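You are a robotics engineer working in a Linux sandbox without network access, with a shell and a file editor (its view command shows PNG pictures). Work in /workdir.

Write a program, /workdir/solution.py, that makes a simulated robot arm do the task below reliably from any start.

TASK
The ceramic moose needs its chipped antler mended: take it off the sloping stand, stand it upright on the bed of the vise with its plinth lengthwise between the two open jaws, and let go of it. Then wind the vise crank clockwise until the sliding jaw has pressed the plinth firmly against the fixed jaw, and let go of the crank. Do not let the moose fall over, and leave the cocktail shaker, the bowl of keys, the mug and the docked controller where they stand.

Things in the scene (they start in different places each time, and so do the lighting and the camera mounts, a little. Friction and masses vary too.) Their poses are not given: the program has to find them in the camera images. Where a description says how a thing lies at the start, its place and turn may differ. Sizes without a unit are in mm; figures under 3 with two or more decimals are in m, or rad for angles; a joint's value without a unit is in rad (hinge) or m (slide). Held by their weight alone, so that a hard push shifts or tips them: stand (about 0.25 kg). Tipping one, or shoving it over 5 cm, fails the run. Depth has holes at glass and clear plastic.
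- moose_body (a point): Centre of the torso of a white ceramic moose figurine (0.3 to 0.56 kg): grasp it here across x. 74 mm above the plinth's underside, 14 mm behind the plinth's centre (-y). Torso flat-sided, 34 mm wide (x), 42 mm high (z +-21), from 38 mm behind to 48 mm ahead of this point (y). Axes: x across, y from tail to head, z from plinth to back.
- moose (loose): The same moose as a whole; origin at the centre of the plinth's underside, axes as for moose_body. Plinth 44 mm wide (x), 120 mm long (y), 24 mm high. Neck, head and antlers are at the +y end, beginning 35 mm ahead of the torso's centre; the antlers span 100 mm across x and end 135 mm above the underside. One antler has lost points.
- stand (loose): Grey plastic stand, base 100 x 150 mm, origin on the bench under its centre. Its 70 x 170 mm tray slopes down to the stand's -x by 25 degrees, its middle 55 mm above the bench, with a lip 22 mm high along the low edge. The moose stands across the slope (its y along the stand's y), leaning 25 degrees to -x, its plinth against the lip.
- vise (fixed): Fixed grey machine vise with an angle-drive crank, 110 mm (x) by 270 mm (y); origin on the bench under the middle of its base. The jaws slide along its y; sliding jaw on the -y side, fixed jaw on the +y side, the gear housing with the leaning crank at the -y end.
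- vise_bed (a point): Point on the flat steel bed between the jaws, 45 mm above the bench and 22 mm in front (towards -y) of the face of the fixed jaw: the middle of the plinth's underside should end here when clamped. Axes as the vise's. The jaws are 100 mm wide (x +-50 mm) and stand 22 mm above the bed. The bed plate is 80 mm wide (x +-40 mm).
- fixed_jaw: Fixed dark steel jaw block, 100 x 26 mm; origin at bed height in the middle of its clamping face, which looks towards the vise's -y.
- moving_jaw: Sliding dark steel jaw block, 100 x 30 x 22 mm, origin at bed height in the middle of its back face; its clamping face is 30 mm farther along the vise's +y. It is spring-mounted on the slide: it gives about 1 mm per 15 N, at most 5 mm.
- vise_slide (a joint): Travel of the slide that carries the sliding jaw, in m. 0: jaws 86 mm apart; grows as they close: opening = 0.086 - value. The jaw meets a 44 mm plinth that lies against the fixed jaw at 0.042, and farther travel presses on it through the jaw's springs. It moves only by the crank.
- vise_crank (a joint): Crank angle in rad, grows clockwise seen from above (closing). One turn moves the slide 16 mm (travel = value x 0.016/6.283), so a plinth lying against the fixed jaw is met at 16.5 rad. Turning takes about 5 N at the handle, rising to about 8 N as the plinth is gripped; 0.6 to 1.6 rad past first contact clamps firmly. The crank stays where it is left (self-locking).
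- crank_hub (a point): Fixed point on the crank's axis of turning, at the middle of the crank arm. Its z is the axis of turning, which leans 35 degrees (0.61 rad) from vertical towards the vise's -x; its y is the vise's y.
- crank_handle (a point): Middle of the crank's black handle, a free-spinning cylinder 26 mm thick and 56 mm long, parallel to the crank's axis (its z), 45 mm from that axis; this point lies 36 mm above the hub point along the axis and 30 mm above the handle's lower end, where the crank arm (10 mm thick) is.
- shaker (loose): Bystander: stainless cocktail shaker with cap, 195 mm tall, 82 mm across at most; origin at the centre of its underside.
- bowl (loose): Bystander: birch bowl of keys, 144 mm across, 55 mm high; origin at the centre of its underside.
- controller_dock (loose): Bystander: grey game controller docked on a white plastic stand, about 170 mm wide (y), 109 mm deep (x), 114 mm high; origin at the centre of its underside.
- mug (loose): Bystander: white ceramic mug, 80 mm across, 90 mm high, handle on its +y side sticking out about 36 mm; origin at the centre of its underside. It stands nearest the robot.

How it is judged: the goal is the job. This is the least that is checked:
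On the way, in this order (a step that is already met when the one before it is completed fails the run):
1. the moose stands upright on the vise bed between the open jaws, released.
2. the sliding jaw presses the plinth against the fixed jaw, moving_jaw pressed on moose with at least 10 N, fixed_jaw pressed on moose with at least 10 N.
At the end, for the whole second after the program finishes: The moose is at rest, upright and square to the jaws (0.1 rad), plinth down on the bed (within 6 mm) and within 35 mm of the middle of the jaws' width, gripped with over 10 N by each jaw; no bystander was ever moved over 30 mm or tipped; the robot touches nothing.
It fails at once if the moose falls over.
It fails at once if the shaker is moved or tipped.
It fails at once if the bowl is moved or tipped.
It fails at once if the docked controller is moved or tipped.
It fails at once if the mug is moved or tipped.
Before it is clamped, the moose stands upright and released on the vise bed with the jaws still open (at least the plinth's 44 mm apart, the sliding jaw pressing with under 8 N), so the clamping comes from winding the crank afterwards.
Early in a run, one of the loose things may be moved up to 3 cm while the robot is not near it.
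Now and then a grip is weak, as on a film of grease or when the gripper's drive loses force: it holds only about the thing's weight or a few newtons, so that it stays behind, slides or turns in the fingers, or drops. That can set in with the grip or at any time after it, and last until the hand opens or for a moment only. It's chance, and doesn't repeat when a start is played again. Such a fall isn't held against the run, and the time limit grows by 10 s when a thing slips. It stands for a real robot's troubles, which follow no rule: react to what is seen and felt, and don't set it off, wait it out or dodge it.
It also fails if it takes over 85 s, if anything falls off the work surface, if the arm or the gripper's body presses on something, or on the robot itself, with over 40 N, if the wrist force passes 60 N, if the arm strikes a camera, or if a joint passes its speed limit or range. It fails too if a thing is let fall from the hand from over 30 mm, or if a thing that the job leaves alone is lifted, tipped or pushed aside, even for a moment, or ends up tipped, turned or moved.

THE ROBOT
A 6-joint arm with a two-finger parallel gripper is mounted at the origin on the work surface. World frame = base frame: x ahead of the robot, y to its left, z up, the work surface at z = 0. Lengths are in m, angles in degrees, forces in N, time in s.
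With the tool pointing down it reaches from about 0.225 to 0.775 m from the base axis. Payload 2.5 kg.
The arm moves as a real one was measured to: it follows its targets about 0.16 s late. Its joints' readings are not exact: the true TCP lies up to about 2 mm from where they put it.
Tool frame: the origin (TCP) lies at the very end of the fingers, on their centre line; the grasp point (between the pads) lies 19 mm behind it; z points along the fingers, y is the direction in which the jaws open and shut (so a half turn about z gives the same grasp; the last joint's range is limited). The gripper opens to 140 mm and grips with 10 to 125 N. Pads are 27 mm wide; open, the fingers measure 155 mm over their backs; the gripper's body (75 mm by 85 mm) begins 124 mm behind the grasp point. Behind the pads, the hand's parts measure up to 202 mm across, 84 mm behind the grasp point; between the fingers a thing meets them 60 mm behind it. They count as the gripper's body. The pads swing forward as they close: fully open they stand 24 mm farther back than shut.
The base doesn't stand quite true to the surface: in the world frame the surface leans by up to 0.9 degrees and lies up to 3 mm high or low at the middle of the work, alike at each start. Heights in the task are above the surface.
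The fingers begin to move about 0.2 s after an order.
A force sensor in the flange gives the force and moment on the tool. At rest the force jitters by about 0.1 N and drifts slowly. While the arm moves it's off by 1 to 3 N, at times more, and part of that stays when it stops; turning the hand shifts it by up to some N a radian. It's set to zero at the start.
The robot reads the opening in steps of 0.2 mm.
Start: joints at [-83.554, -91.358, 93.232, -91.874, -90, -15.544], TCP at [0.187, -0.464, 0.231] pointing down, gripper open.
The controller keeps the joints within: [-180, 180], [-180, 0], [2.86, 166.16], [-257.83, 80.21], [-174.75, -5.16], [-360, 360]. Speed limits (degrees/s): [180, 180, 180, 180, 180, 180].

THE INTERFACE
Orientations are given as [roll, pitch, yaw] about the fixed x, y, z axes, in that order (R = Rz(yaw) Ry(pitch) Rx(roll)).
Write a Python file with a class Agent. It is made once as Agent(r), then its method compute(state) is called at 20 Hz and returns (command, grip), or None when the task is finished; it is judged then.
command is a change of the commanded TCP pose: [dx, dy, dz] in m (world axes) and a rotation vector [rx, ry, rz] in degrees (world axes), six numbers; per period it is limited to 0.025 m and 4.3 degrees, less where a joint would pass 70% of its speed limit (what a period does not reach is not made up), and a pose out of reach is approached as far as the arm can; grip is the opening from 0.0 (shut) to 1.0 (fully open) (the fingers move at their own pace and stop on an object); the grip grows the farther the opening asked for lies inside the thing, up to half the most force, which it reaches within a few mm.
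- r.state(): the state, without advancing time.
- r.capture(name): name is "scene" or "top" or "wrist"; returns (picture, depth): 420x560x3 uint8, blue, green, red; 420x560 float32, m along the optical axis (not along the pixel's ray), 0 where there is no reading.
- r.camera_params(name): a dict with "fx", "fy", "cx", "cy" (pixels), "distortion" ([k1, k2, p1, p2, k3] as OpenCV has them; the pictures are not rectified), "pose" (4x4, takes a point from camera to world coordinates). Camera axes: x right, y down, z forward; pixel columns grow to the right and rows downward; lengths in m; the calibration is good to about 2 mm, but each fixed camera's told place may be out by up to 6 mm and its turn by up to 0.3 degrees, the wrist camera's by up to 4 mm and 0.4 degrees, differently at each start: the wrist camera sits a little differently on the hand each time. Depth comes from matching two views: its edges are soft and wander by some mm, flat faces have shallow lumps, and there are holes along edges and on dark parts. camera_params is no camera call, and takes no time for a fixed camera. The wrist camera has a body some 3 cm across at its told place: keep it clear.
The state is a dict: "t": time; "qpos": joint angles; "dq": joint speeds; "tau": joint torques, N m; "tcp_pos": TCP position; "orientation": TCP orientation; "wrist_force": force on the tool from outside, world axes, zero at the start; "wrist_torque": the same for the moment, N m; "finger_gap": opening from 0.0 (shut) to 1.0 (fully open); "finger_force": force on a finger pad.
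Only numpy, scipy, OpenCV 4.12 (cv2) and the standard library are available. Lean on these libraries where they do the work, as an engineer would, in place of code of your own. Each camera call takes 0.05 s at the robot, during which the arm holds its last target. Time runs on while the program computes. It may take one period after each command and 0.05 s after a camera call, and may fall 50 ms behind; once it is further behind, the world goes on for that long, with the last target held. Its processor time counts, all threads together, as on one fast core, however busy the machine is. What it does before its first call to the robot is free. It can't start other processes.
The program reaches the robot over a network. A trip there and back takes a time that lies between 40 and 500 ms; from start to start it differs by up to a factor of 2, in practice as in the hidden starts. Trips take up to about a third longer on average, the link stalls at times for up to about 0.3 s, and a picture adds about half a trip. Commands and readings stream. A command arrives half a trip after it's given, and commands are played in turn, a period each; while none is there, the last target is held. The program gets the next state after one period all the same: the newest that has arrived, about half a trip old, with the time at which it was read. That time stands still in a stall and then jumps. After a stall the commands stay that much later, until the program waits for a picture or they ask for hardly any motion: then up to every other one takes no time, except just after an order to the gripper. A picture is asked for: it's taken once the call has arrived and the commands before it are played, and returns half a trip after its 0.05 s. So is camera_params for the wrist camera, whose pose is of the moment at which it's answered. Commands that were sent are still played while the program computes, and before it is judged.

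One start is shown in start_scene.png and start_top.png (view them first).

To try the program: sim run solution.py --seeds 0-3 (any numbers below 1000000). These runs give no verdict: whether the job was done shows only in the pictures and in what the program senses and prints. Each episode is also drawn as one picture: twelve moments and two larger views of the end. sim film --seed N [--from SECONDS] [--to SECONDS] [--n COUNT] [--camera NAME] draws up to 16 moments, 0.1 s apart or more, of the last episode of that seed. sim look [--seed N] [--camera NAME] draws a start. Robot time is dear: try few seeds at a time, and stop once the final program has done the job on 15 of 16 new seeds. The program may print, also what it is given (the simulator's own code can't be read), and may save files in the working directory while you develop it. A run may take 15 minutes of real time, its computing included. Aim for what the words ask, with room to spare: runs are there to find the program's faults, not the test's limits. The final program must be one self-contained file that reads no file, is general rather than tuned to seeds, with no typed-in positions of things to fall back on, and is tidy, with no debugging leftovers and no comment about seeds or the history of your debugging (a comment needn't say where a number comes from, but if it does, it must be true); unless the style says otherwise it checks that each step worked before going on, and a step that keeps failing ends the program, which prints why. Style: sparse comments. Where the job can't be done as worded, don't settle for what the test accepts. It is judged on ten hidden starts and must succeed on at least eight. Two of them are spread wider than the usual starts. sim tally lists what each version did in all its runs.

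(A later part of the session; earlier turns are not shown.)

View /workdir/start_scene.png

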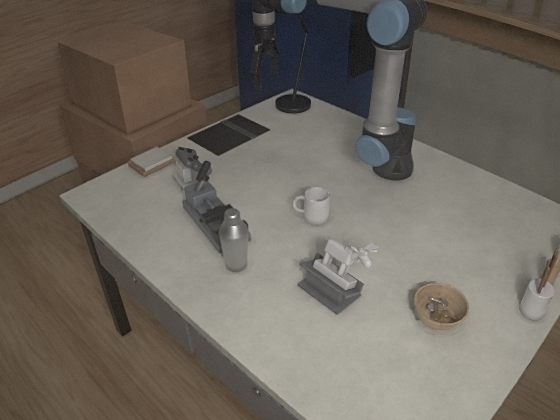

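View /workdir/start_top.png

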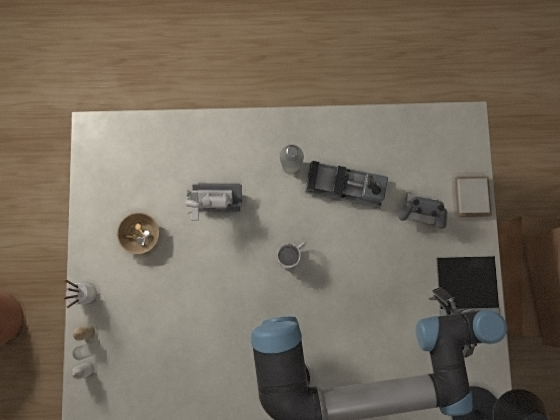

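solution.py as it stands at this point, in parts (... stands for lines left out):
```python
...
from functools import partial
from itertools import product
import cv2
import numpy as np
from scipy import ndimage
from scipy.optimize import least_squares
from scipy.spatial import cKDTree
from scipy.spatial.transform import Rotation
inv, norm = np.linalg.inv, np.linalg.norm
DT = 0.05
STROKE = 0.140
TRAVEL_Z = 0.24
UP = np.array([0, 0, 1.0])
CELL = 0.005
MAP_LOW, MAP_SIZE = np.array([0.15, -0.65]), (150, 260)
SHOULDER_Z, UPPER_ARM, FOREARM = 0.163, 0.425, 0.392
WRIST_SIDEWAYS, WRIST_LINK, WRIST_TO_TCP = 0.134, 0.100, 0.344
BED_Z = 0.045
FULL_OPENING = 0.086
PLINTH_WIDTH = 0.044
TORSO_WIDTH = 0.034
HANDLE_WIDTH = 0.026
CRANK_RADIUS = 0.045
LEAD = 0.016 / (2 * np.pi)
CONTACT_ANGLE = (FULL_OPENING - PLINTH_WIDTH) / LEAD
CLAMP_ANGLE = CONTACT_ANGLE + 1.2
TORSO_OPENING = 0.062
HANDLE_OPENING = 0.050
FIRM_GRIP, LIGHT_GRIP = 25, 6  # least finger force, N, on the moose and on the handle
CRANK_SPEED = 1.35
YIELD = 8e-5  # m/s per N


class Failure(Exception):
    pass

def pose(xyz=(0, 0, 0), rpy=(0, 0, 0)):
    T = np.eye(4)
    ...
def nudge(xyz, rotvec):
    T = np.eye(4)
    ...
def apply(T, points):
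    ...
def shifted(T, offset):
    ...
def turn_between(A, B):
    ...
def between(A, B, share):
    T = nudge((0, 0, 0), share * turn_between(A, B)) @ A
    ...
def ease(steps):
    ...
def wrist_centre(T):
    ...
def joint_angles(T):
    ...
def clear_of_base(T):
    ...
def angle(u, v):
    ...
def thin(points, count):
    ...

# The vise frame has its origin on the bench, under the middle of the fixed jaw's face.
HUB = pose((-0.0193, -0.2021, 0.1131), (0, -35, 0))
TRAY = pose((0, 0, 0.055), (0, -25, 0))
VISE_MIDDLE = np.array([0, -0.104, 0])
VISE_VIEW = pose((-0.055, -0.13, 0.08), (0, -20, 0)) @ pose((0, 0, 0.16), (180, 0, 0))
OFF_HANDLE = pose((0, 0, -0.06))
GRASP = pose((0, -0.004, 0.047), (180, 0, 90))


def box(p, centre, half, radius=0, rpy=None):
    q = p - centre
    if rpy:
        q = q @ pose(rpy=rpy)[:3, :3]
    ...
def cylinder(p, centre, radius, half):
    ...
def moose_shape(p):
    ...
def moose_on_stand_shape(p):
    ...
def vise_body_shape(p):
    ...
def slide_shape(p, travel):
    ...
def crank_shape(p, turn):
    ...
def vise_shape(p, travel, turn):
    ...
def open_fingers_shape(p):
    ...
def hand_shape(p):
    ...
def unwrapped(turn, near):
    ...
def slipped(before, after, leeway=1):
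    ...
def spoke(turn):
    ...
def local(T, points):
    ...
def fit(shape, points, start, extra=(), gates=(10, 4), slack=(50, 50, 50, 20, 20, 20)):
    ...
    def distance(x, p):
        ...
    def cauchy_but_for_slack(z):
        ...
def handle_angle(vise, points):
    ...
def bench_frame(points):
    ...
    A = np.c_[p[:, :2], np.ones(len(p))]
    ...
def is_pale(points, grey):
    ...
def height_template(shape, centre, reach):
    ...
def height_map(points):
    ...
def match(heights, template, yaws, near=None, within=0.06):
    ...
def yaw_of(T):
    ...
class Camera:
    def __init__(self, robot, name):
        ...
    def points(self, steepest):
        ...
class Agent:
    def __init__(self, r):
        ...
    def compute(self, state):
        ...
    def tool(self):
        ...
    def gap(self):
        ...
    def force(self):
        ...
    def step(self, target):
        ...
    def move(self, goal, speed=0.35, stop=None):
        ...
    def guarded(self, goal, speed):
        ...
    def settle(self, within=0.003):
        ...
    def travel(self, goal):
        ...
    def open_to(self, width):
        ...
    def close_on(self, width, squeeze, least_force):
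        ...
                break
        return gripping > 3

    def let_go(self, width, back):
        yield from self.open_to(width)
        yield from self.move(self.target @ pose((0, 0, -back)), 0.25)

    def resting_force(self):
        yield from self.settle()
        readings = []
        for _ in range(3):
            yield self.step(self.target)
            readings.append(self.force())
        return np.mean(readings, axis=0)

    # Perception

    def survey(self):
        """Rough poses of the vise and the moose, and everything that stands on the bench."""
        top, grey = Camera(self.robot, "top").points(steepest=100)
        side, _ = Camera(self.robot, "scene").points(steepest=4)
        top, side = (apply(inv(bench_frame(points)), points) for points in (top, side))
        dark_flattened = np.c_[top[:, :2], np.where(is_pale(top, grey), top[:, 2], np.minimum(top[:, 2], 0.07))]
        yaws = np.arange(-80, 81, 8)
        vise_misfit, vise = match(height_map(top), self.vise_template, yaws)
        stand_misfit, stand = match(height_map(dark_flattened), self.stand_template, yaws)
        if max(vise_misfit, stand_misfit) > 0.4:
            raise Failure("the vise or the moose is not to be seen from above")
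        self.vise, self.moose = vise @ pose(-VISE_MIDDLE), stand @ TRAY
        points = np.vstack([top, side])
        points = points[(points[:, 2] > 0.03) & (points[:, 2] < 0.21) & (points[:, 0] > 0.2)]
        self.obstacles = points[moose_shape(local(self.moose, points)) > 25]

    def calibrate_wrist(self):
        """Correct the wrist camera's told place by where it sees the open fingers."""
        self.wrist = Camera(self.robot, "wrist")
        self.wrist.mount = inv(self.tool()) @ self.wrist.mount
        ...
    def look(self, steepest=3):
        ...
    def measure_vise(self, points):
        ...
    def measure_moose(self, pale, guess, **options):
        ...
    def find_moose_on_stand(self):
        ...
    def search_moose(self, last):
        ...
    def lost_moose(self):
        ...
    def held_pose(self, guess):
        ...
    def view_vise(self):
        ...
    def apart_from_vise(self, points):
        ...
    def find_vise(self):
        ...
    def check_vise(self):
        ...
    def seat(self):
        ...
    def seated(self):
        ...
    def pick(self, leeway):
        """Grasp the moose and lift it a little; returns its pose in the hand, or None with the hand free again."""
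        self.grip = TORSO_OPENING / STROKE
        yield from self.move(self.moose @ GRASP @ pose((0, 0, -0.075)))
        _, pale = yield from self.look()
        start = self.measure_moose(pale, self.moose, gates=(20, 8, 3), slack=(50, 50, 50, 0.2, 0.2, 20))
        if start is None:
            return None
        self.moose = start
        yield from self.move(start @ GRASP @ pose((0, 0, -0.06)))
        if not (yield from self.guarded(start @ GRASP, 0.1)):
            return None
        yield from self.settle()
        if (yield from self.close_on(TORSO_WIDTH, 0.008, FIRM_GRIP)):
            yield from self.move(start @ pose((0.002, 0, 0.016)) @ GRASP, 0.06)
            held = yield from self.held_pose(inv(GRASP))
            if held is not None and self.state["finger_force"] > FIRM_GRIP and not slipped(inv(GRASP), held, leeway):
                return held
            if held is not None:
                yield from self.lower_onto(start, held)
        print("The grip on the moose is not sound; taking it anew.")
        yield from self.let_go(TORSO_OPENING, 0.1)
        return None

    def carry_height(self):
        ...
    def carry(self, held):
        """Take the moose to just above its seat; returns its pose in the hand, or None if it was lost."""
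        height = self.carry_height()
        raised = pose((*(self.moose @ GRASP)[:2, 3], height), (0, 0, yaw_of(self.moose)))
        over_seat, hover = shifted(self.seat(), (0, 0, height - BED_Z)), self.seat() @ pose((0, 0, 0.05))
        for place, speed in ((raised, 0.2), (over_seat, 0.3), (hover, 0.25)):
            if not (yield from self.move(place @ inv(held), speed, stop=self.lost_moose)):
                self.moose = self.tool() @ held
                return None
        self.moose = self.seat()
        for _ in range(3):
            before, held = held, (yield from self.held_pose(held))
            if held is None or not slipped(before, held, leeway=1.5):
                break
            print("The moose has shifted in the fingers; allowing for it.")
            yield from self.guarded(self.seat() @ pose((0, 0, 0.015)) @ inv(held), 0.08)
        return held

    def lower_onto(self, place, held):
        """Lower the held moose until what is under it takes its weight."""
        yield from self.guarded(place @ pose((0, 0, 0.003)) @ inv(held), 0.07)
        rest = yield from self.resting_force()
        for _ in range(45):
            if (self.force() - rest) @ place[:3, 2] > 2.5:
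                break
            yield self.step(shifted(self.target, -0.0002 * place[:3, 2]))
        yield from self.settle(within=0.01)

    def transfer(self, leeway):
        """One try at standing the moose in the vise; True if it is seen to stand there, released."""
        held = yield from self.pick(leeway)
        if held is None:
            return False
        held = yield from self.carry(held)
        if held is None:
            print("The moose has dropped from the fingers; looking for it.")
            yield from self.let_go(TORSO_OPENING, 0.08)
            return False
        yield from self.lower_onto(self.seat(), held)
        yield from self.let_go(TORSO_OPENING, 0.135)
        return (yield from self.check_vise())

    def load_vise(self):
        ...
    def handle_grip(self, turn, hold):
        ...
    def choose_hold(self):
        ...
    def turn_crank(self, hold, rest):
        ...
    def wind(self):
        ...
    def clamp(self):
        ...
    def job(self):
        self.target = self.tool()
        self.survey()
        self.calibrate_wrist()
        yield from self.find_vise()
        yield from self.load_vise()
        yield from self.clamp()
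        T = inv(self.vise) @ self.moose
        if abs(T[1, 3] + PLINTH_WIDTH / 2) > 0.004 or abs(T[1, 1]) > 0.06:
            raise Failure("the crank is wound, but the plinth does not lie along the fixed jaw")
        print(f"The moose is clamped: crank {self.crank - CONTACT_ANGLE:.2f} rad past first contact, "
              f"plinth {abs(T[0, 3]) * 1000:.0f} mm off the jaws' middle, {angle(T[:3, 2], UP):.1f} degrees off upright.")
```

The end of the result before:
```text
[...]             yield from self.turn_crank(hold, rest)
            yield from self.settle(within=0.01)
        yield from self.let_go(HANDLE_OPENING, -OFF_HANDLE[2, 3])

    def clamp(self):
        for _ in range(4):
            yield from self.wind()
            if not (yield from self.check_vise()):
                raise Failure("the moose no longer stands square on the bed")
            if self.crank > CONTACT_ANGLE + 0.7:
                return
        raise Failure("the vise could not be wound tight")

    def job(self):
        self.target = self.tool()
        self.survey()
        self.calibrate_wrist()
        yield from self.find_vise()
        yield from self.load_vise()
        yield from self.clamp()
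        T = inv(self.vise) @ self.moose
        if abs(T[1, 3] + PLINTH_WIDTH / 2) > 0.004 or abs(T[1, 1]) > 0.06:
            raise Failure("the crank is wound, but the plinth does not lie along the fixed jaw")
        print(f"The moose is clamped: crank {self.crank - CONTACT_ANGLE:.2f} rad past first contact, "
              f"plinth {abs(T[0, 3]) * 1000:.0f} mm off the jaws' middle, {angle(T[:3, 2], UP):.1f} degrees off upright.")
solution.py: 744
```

```bash
cd /workdir; python3 - <<'E'
s=open('solution.py').read()
def rep(a,b):
    global s
    assert s.count(a)==1,a
    s=s.replace(a,b)
a=s.index("        for _ in range(3):\n            before, held"); b=s.index("    def transfer")
s=s[:a]+'''        for _ in range(3):
            seen = yield from self.held_pose(held)
            if seen is None:
                break
            before, held = held, seen
            if not slipped(before, held, leeway=1.5):
                break
            print("The moose has shifted in the fingers; allowing for it.")
            yield from self.guarded(self.seat() @ pose((0, 0, FEEL_FROM)) @ inv(held), 0.08)
        return None if self.lost_moose() else held

    def lower_onto(self, place, held):
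        """Lower the held moose until what is under it takes its weight."""
        def height():
            return (inv(place) @ self.target @ held)[2, 3]

        up = place[:3, 2]
        yield from self.guarded(place @ pose((0, 0, np.clip(height(), 0.002, FEEL_FROM))) @ inv(held), 0.07)
        rest = yield from self.resting_force()
        while height() > -0.006:
            speed, touch = (0.012, 5) if height() > 0.004 else (0.004, 2.5)
            if (self.force() - rest) @ up > touch and ((yield from self.resting_force(within=0.01)) - rest) @ up > 2:
                return
            yield self.step(shifted(self.target, -speed * DT * up))
        yield from self.settle(within=0.01)

'''+s[b:]
rep('''    def resting_force(self):
        yield from self.settle()''','''    def resting_force(self, within=0.003):
        yield from self.settle(within)''')
rep("HANDLE_OPENING = 0.050\n","HANDLE_OPENING = 0.050\nFEEL_FROM = 0.022  # height from which the moose is lowered by feel\n")
rep("CRANK_SPEED = 1.35","CRANK_SPEED = 1.35  # rad/s")
rep('''            if held is not None:
                yield from self.lower_onto(start, held)''','''            if not self.lost_moose():
                yield from self.lower_onto(start, inv(GRASP) if held is None else held)''')
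rep('''              f"plinth {abs(T[0, 3]) * 1000:.0f} mm off the jaws' middle, {angle(T[:3, 2], UP):.1f} degrees off upright.")''','''              f"plinth {abs(T[0, 3]) * 1000:.0f} mm off centre, {angle(T[:3, 2], UP):.1f} degrees off upright.")''')
rep("GRASP = pose((0, -0.004, 0.047), (180, 0, 90))","GRASP = pose((0, -0.004, 0.047), (180, 0, 90))  # tool in the moose's frame, the camera over its head")
open('solution.py','w').write(s)
E
sed -n 385,465p solution.py; sim run solution.py --seeds 100-103
```

```text

    def settle(self, within=0.003):
        """Wait until the arm is reported at rest; if it fell short of its target, send it the rest of the way."""
        for _ in range(2):
            for _ in range(40):
                yield self.step(self.target)
                T = self.tool()
                off = norm(T[:3, 3] - self.target[:3, 3]) + 0.2 * norm(turn_between(T, self.target))
                if off < within and np.abs(self.state["dq"]).max() < 0.6:
                    return
            goal, self.target = self.target, T
            yield from self.move(goal, 0.1)
        raise Failure("the arm does not reach its target")

    def travel(self, goal):
        """Move to a pose by way of a height that clears everything on the bench."""
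        if self.target[2, 3] < TRAVEL_Z - 0.02:
            yield from self.move(shifted(self.target, (0, 0, TRAVEL_Z - self.target[2, 3])))
        if goal[2, 3] < TRAVEL_Z - 0.02:
            yield from self.move(shifted(goal, (0, 0, TRAVEL_Z - goal[2, 3])))
        yield from self.move(goal)

    def open_to(self, width):
        self.grip = width / STROKE
        for _ in range(60):
            yield self.step(self.target)
            if abs(self.gap() - width) < 0.003:
                return
        raise Failure("the fingers do not open")

    def close_on(self, width, squeeze, least_force):
        """Close the fingers; True if they come to grip something of the given width."""
        self.grip = (width - squeeze) / STROKE
        gripping = 0
        for _ in range(40):
            yield self.step(self.target)
            gripping += abs(self.gap() - width) < 0.003 and self.state["finger_force"] > least_force
            if gripping > 3:
                break
        return gripping > 3

    def let_go(self, width, back):
        yield from self.open_to(width)
        yield from self.move(self.target @ pose((0, 0, -back)), 0.25)

    def resting_force(self, within=0.003):
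        yield from self.settle(within)
        readings = []
        for _ in range(3):
            yield self.step(self.target)
            readings.append(self.force())
        return np.mean(readings, axis=0)

    # Perception

    def survey(self):
        """Rough poses of the vise and the moose, and everything that stands on the bench."""
        top, grey = Camera(self.robot, "top").points(steepest=100)
        side, _ = Camera(self.robot, "scene").points(steepest=4)
        top, side = (apply(inv(bench_frame(points)), points) for points in (top, side))
        dark_flattened = np.c_[top[:, :2], np.where(is_pale(top, grey), top[:, 2], np.minimum(top[:, 2], 0.07))]
        yaws = np.arange(-80, 81, 8)
        vise_misfit, vise = match(height_map(top), self.vise_template, yaws)
        stand_misfit, stand = match(height_map(dark_flattened), self.stand_template, yaws)
        if max(vise_misfit, stand_misfit) > 0.4:
            raise Failure("the vise or the moose is not to be seen from above")
        self.vise, self.moose = vise @ pose(-VISE_MIDDLE), stand @ TRAY
        points = np.vstack([top, side])
        points = points[(points[:, 2] > 0.03) & (points[:, 2] < 0.21) & (points[:, 0] > 0.2)]
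        self.obstacles = points[moose_shape(local(self.moose, points)) > 25]

    def calibrate_wrist(self):
        """Correct the wrist camera's told place by where it sees the open fingers."""
        self.wrist = Camera(self.robot, "wrist")
        self.wrist.mount = inv(self.tool()) @ self.wrist.mount
        points, _ = self.wrist.points(steepest=3)
        points = thin(points[(points[:, 2] > -0.14) & (points[:, 2] < -0.02)], 3000)
        seen, _, on_fingers = fit(open_fingers_shape, points, np.eye(4), gates=(8, 3),
                                  slack=(5, 5, 5, 0.005, 0.005, 0.005))
        if len(on_fingers) < 0.5 * len(points):
            raise Failure("the wrist camera does not see the fingers where they should be")
seed 100: ran (47.13 s, 0.68 s of it while the program computed)
  peaks (forces smoothed over 0.04 s; joint_speed as a share of its limit): {'wrist_N': 10.18, 'joint_speed': 0.58}
  printed:
    The moose is clamped: crank 1.15 rad past first contact, plinth 1 mm off centre, 0.3 degrees off upright.
seed 101: ran (44.75 s, 0.57 s of it while the program computed)
  peaks (forces smoothed over 0.04 s; joint_speed as a share of its limit): {'wrist_N': 11.16, 'joint_speed': 0.51}
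  printed:
    The moose is clamped: crank 1.17 rad past first contact, plinth 1 mm off centre, 0.5 degrees off upright.
seed 102: ran (56.83 s, 1.28 s of it while the program computed)
  peaks (forces smoothed over 0.04 s; joint_speed as a share of its limit): {'wrist_N': 10.13, 'joint_speed': 0.58}
  printed:
    The grip on the moose is not sound; taking it anew.
    The moose is clamped: crank 1.15 rad past first contact, plinth 1 mm off centre, 0.3 degrees off upright.
seed 103: ran (39.09 s, 0.72 s of it while the program computed)
  peaks (forces smoothed over 0.04 s; joint_speed as a share of its limit): {'wrist_N': 18.31, 'joint_speed': 0.49}
  printed:
    The moose is clamped: crank 1.18 rad past first contact, plinth 0 mm off centre, 0.2 degrees off upright.
seed 100 drawn, picture: /workdir/pics/film_50_100.png
seed 101 drawn, picture: /workdir/pics/film_50_101.png
seed 102 drawn, picture: /workdir/pics/film_50_102.png
seed 103 drawn, picture: /workdir/pics/film_50_103.png
4 run
```

View /workdir/pics/film_50_102.png

```bash
cd /workdir; sim run solution.py --seeds 104-109
```

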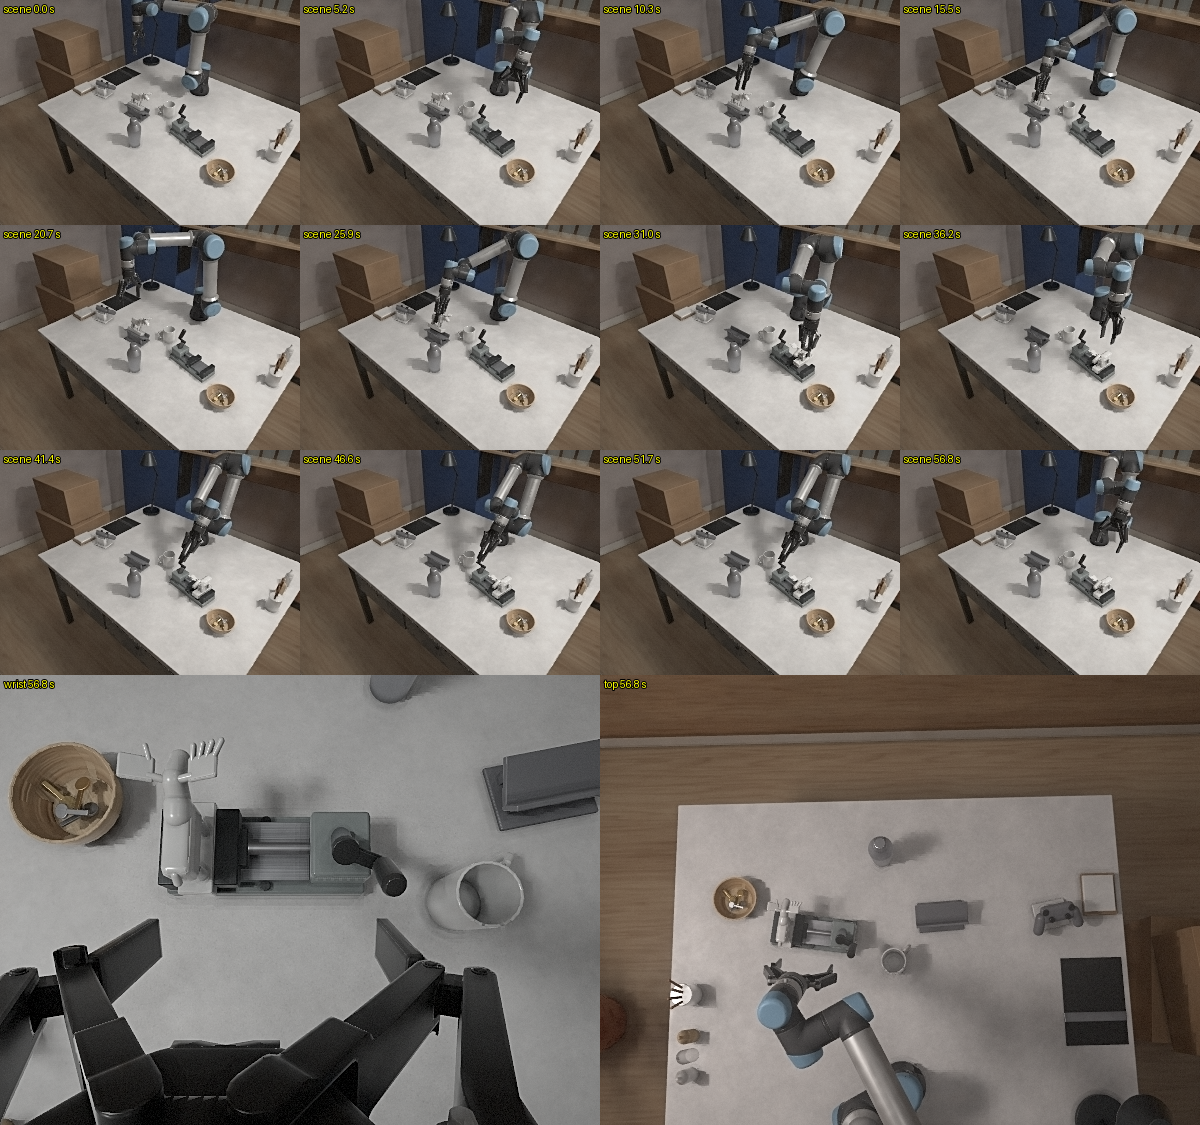

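```text
seed 104: ran (43.76 s, 0.69 s of it while the program computed)
  peaks (forces smoothed over 0.04 s; joint_speed as a share of its limit): {'wrist_N': 18.98, 'joint_speed': 0.57}
  printed:
    The moose is clamped: crank 1.16 rad past first contact, plinth 1 mm off centre, 0.4 degrees off upright.
seed 105: ran (46.97 s, 0.62 s of it while the program computed)
  peaks (forces smoothed over 0.04 s; joint_speed as a share of its limit): {'wrist_N': 9.06, 'joint_speed': 0.57}
  printed:
    The moose is clamped: crank 1.17 rad past first contact, plinth 2 mm off centre, 0.2 degrees off upright.
seed 106: ran (56.55 s, 1.37 s of it while the program computed)
  peaks (forces smoothed over 0.04 s; joint_speed as a share of its limit): {'wrist_N': 7.6, 'joint_speed': 0.49}
  printed:
    The grip on the moose is not sound; taking it anew.
    The moose is clamped: crank 1.16 rad past first contact, plinth 1 mm off centre, 0.5 degrees off upright.
seed 107: ran (49.04 s, 0.62 s of it while the program computed)
  peaks (forces smoothed over 0.04 s; joint_speed as a share of its limit): {'wrist_N': 16.15, 'joint_speed': 0.57}
  printed:
    The moose is clamped: crank 1.15 rad past first contact, plinth 1 mm off centre, 0.4 degrees off upright.
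seed 108: ran (51.52 s, 0.71 s of it while the program computed)
  peaks (forces smoothed over 0.04 s; joint_speed as a share of its limit): {'wrist_N': 13.48, 'joint_speed': 0.59}
  printed:
    The moose is clamped: crank 1.17 rad past first contact, plinth 2 mm off centre, 0.3 degrees off upright.
seed 109: ran (45.28 s, 0.71 s of it while the program computed)
  peaks (forces smoothed over 0.04 s; joint_speed as a share of its limit): {'wrist_N': 16.07, 'joint_speed': 0.5}
  printed:
    The moose is clamped: crank 1.18 rad past first contact, plinth 1 mm off centre, 0.5 degrees off upright.
seed 104 drawn, picture: /workdir/pics/film_56_104.png
seed 105 drawn, picture: /workdir/pics/film_56_105.png
seed 106 drawn, picture: /workdir/pics/film_56_106.png
seed 107 drawn, picture: /workdir/pics/film_56_107.png
seed 108 drawn, picture: /workdir/pics/film_56_108.png
seed 109 drawn, picture: /workdir/pics/film_56_109.png
6 run
```

```bash
cd /workdir; sim run solution.py --seeds 110-115; sim tally | tail -30; python3 -c "
import cv2,glob,numpy as np
o=[]
for s in range(100,116):
    im=cv2.imread(glob.glob(f'pics/film_*_{s}.png')[0]);a=im[50:215,30:300];b=im[500:665,930:1200]
    t=np.hstack([cv2.resize(a,None,fx=1.2,fy=1.2),cv2.resize(b,None,fx=1.2,fy=1.2),cv2.resize(im[715:955,60:480],(346,198))]);cv2.putText(t,str(s),(5,20),0,.7,(0,255,255),2);o.append(t)
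cv2.imwrite('pics/m.png',np.hstack([np.vstack(o[:8]),np.vstack(o[8:])]))"
```

View /workdir/pics/m.png

```text
seed 110: ran (40.18 s, 0.63 s of it while the program computed)
  peaks (forces smoothed over 0.04 s; joint_speed as a share of its limit): {'wrist_N': 18.36, 'joint_speed': 0.52}
  printed:
    The moose is clamped: crank 1.17 rad past first contact, plinth 1 mm off centre, 0.4 degrees off upright.
seed 111: ran (57.56 s, 1.3 s of it while the program computed)
  peaks (forces smoothed over 0.04 s; joint_speed as a share of its limit): {'wrist_N': 9.6, 'joint_speed': 0.57}
  printed:
    The grip on the moose is not sound; taking it anew.
    The moose is clamped: crank 1.15 rad past first contact, plinth 1 mm off centre, 0.4 degrees off upright.
seed 112: ran (44.88 s, 0.71 s of it while the program computed)
  peaks (forces smoothed over 0.04 s; joint_speed as a share of its limit): {'wrist_N': 14.99, 'joint_speed': 0.58}
  printed:
    The moose is clamped: crank 1.15 rad past first contact, plinth 2 mm off centre, 0.2 degrees off upright.
seed 113: ran (46.14 s, 0.64 s of it while the program computed)
  peaks (forces smoothed over 0.04 s; joint_speed as a share of its limit): {'wrist_N': 17.12, 'joint_speed': 0.55}
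  printed:
    The moose is clamped: crank 1.16 rad past first contact, plinth 0 mm off centre, 0.4 degrees off upright.
seed 114: ran (56.75 s, 1.18 s of it while the program computed)
  peaks (forces smoothed over 0.04 s; joint_speed as a share of its limit): {'wrist_N': 21.5, 'joint_speed': 0.52}
  printed:
    The grip on the moose is not sound; taking it anew.
    The moose is clamped: crank 1.15 rad past first contact, plinth 0 mm off centre, 0.3 degrees off upright.
seed 115: ran (46.38 s, 0.65 s of it while the program computed)
  peaks (forces smoothed over 0.04 s; joint_speed as a share of its limit): {'wrist_N': 15.46, 'joint_speed': 0.52}
  printed:
    The moose is clamped: crank 1.15 rad past first contact, plinth 1 mm off centre, 0.2 degrees off upright.
seed 110 drawn, picture: /workdir/pics/film_62_110.png
seed 111 drawn, picture: /workdir/pics/film_62_111.png
seed 112 drawn, picture: /workdir/pics/film_62_112.png
seed 113 drawn, picture: /workdir/pics/film_62_113.png
seed 114 drawn, picture: /workdir/pics/film_62_114.png
seed 115 drawn, picture: /workdir/pics/film_62_115.png
6 run
versions 1-1: 2 runs
version 2, dev/cap1.py: 2 runs, on seeds 0-1; peak wrist force 2 N, highest fall 0 mm, largest shift of a thing to be left alone 0 mm
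version 3, dev/logged.py: 1 runs, on seeds 0; peak wrist force 16 N, highest fall 0 mm, largest shift of a thing to be left alone 1 mm
version 4, dev/logged.py: 1 runs, on seeds 1; peak wrist force 18 N, highest fall 0 mm, largest shift of a thing to be left alone 1 mm
version 5, dev/logged.py: 6 runs, on seeds 2-7; peak wrist force 15 N, highest fall 0 mm, largest shift of a thing to be left alone 1 mm
version 6, dev/cap2.py: 24 runs, on seeds 8-31; peak wrist force 0 N, highest fall 0 mm, largest shift of a thing to be left alone 0 mm
version 7, dev/faulty.py: 1 runs, on seeds 27; peak wrist force 14 N, highest fall 0 mm, largest shift of a thing to be left alone 0 mm
version 8, dev/faulty.py: 1 runs, on seeds 18; peak wrist force 15 N, highest fall 122 mm, largest shift of a thing to be left alone 1 mm
version 9, dev/faulty.py: 1 runs, on seeds 28; peak wrist force 14 N, highest fall 0 mm, largest shift of a thing to be left alone 2 mm
version 10, dev/logged.py: 3 runs, on seeds 10-11,27; peak wrist force 15 N, highest fall 0 mm, largest shift of a thing to be left alone 1 mm
version 11, dev/logged.py: 1 runs, on seeds 15; peak wrist force 9 N, highest fall 0 mm, largest shift of a thing to be left alone 1 mm
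version 12, dev/logged.py: 3 runs, on seeds 29-31; peak wrist force 32 N, highest fall 0 mm, largest shift of a thing to be left alone 1 mm
version 13, solution.py as it stands: 16 runs, on seeds 100-115; peak wrist force 22 N, highest fall 0 mm, largest shift of a thing to be left alone 2 mm
```

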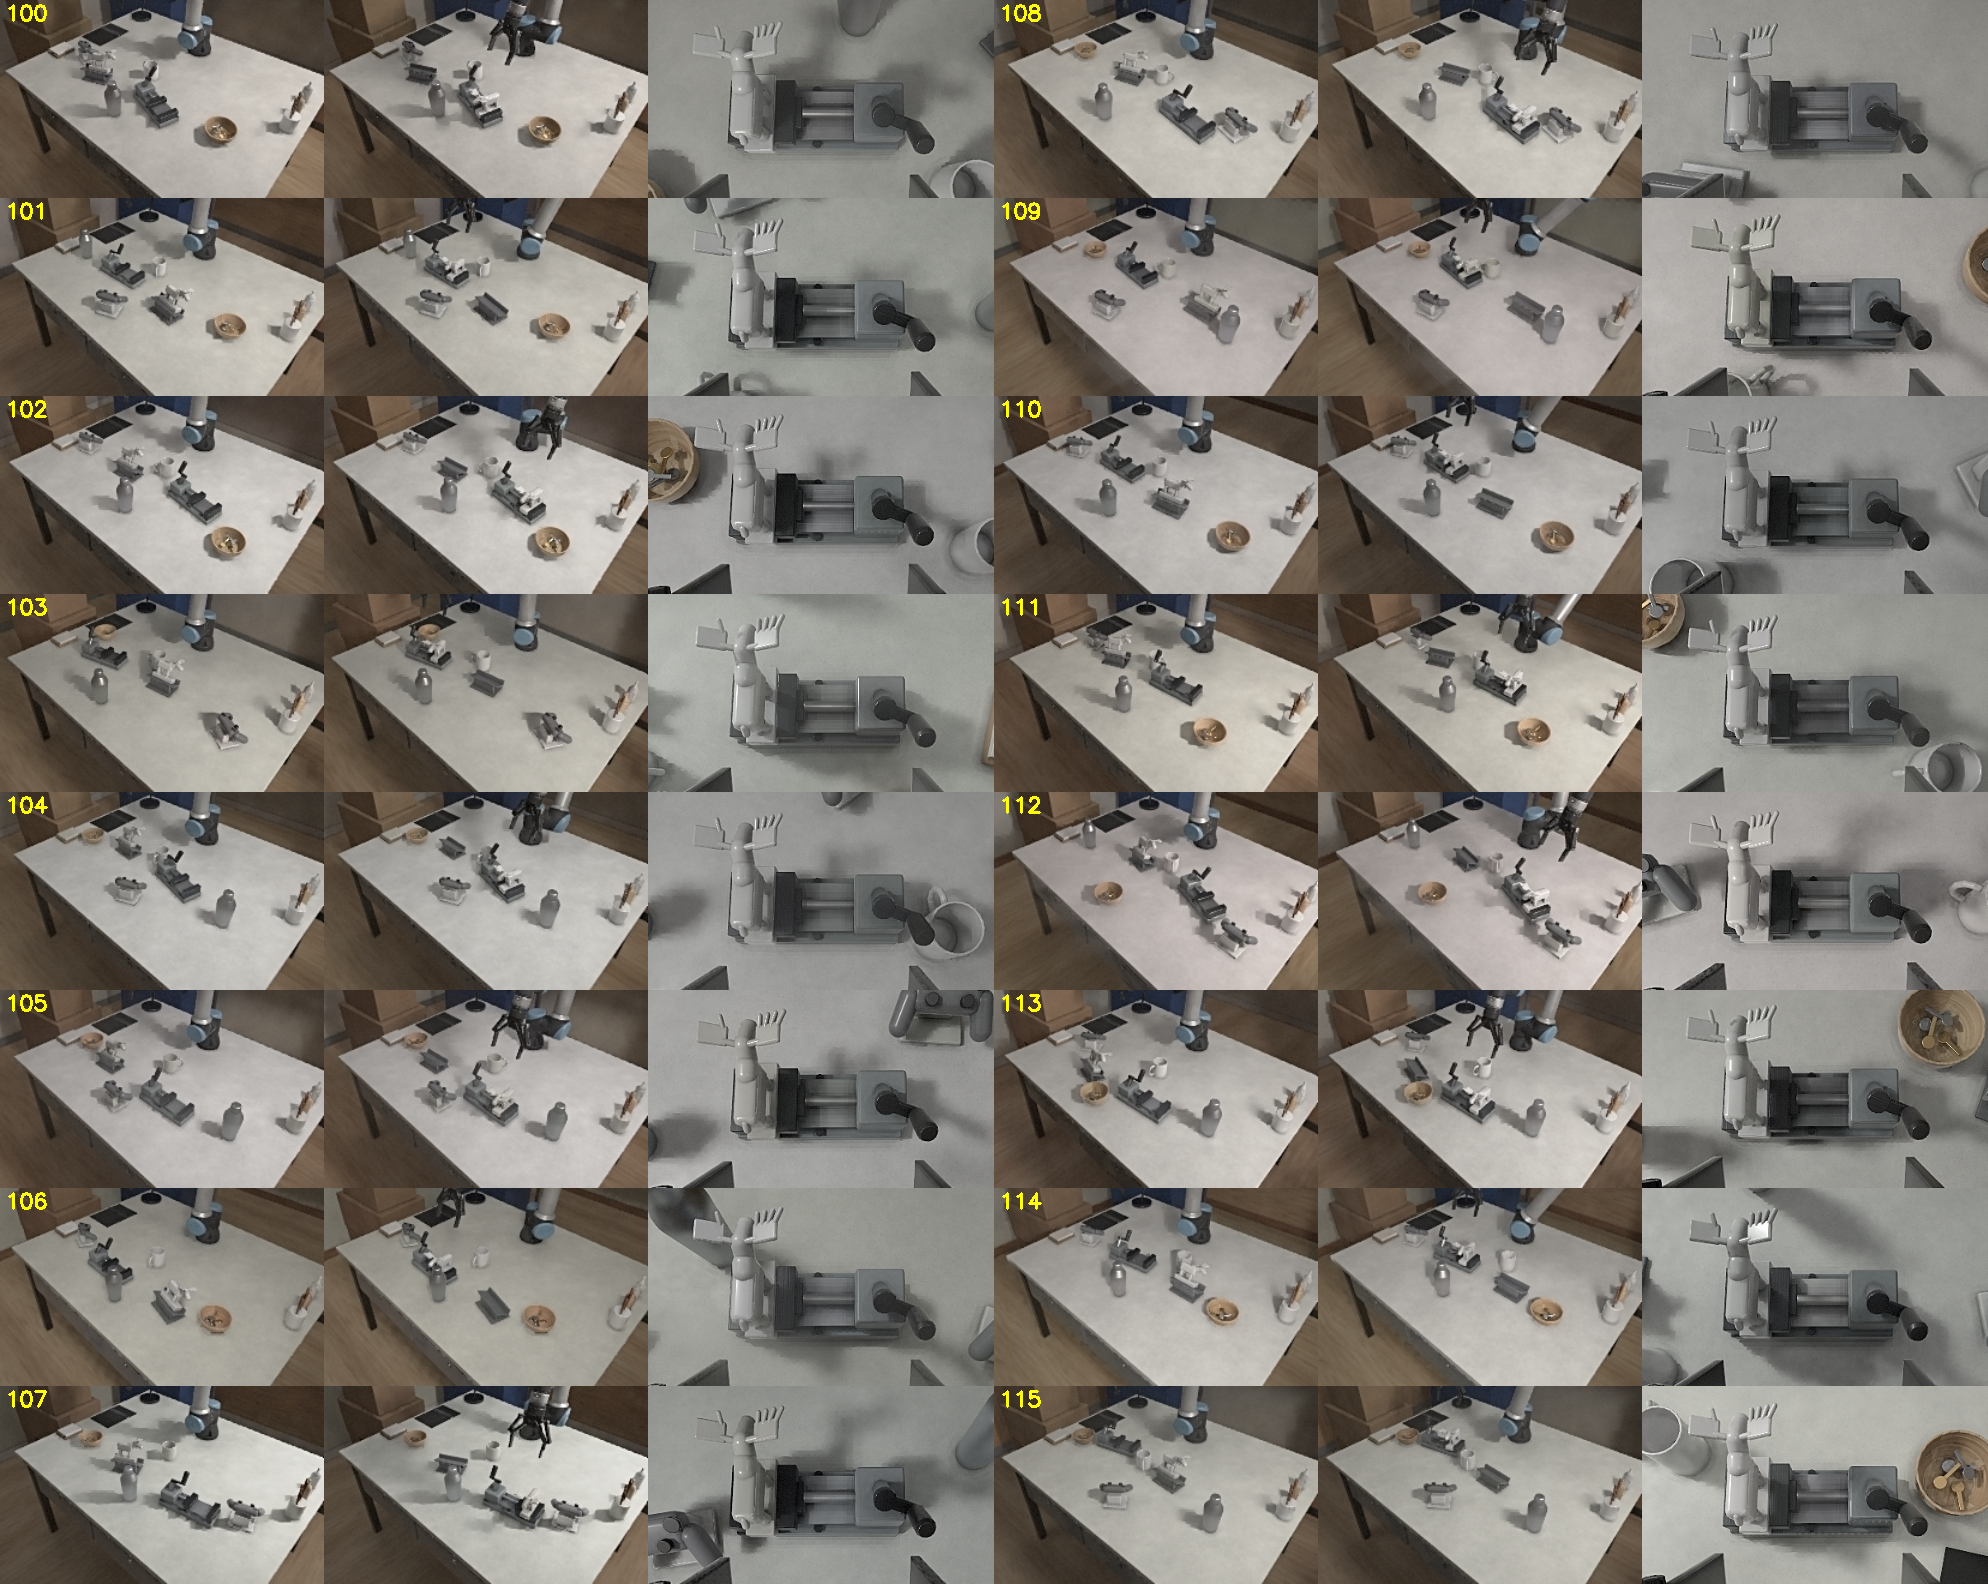

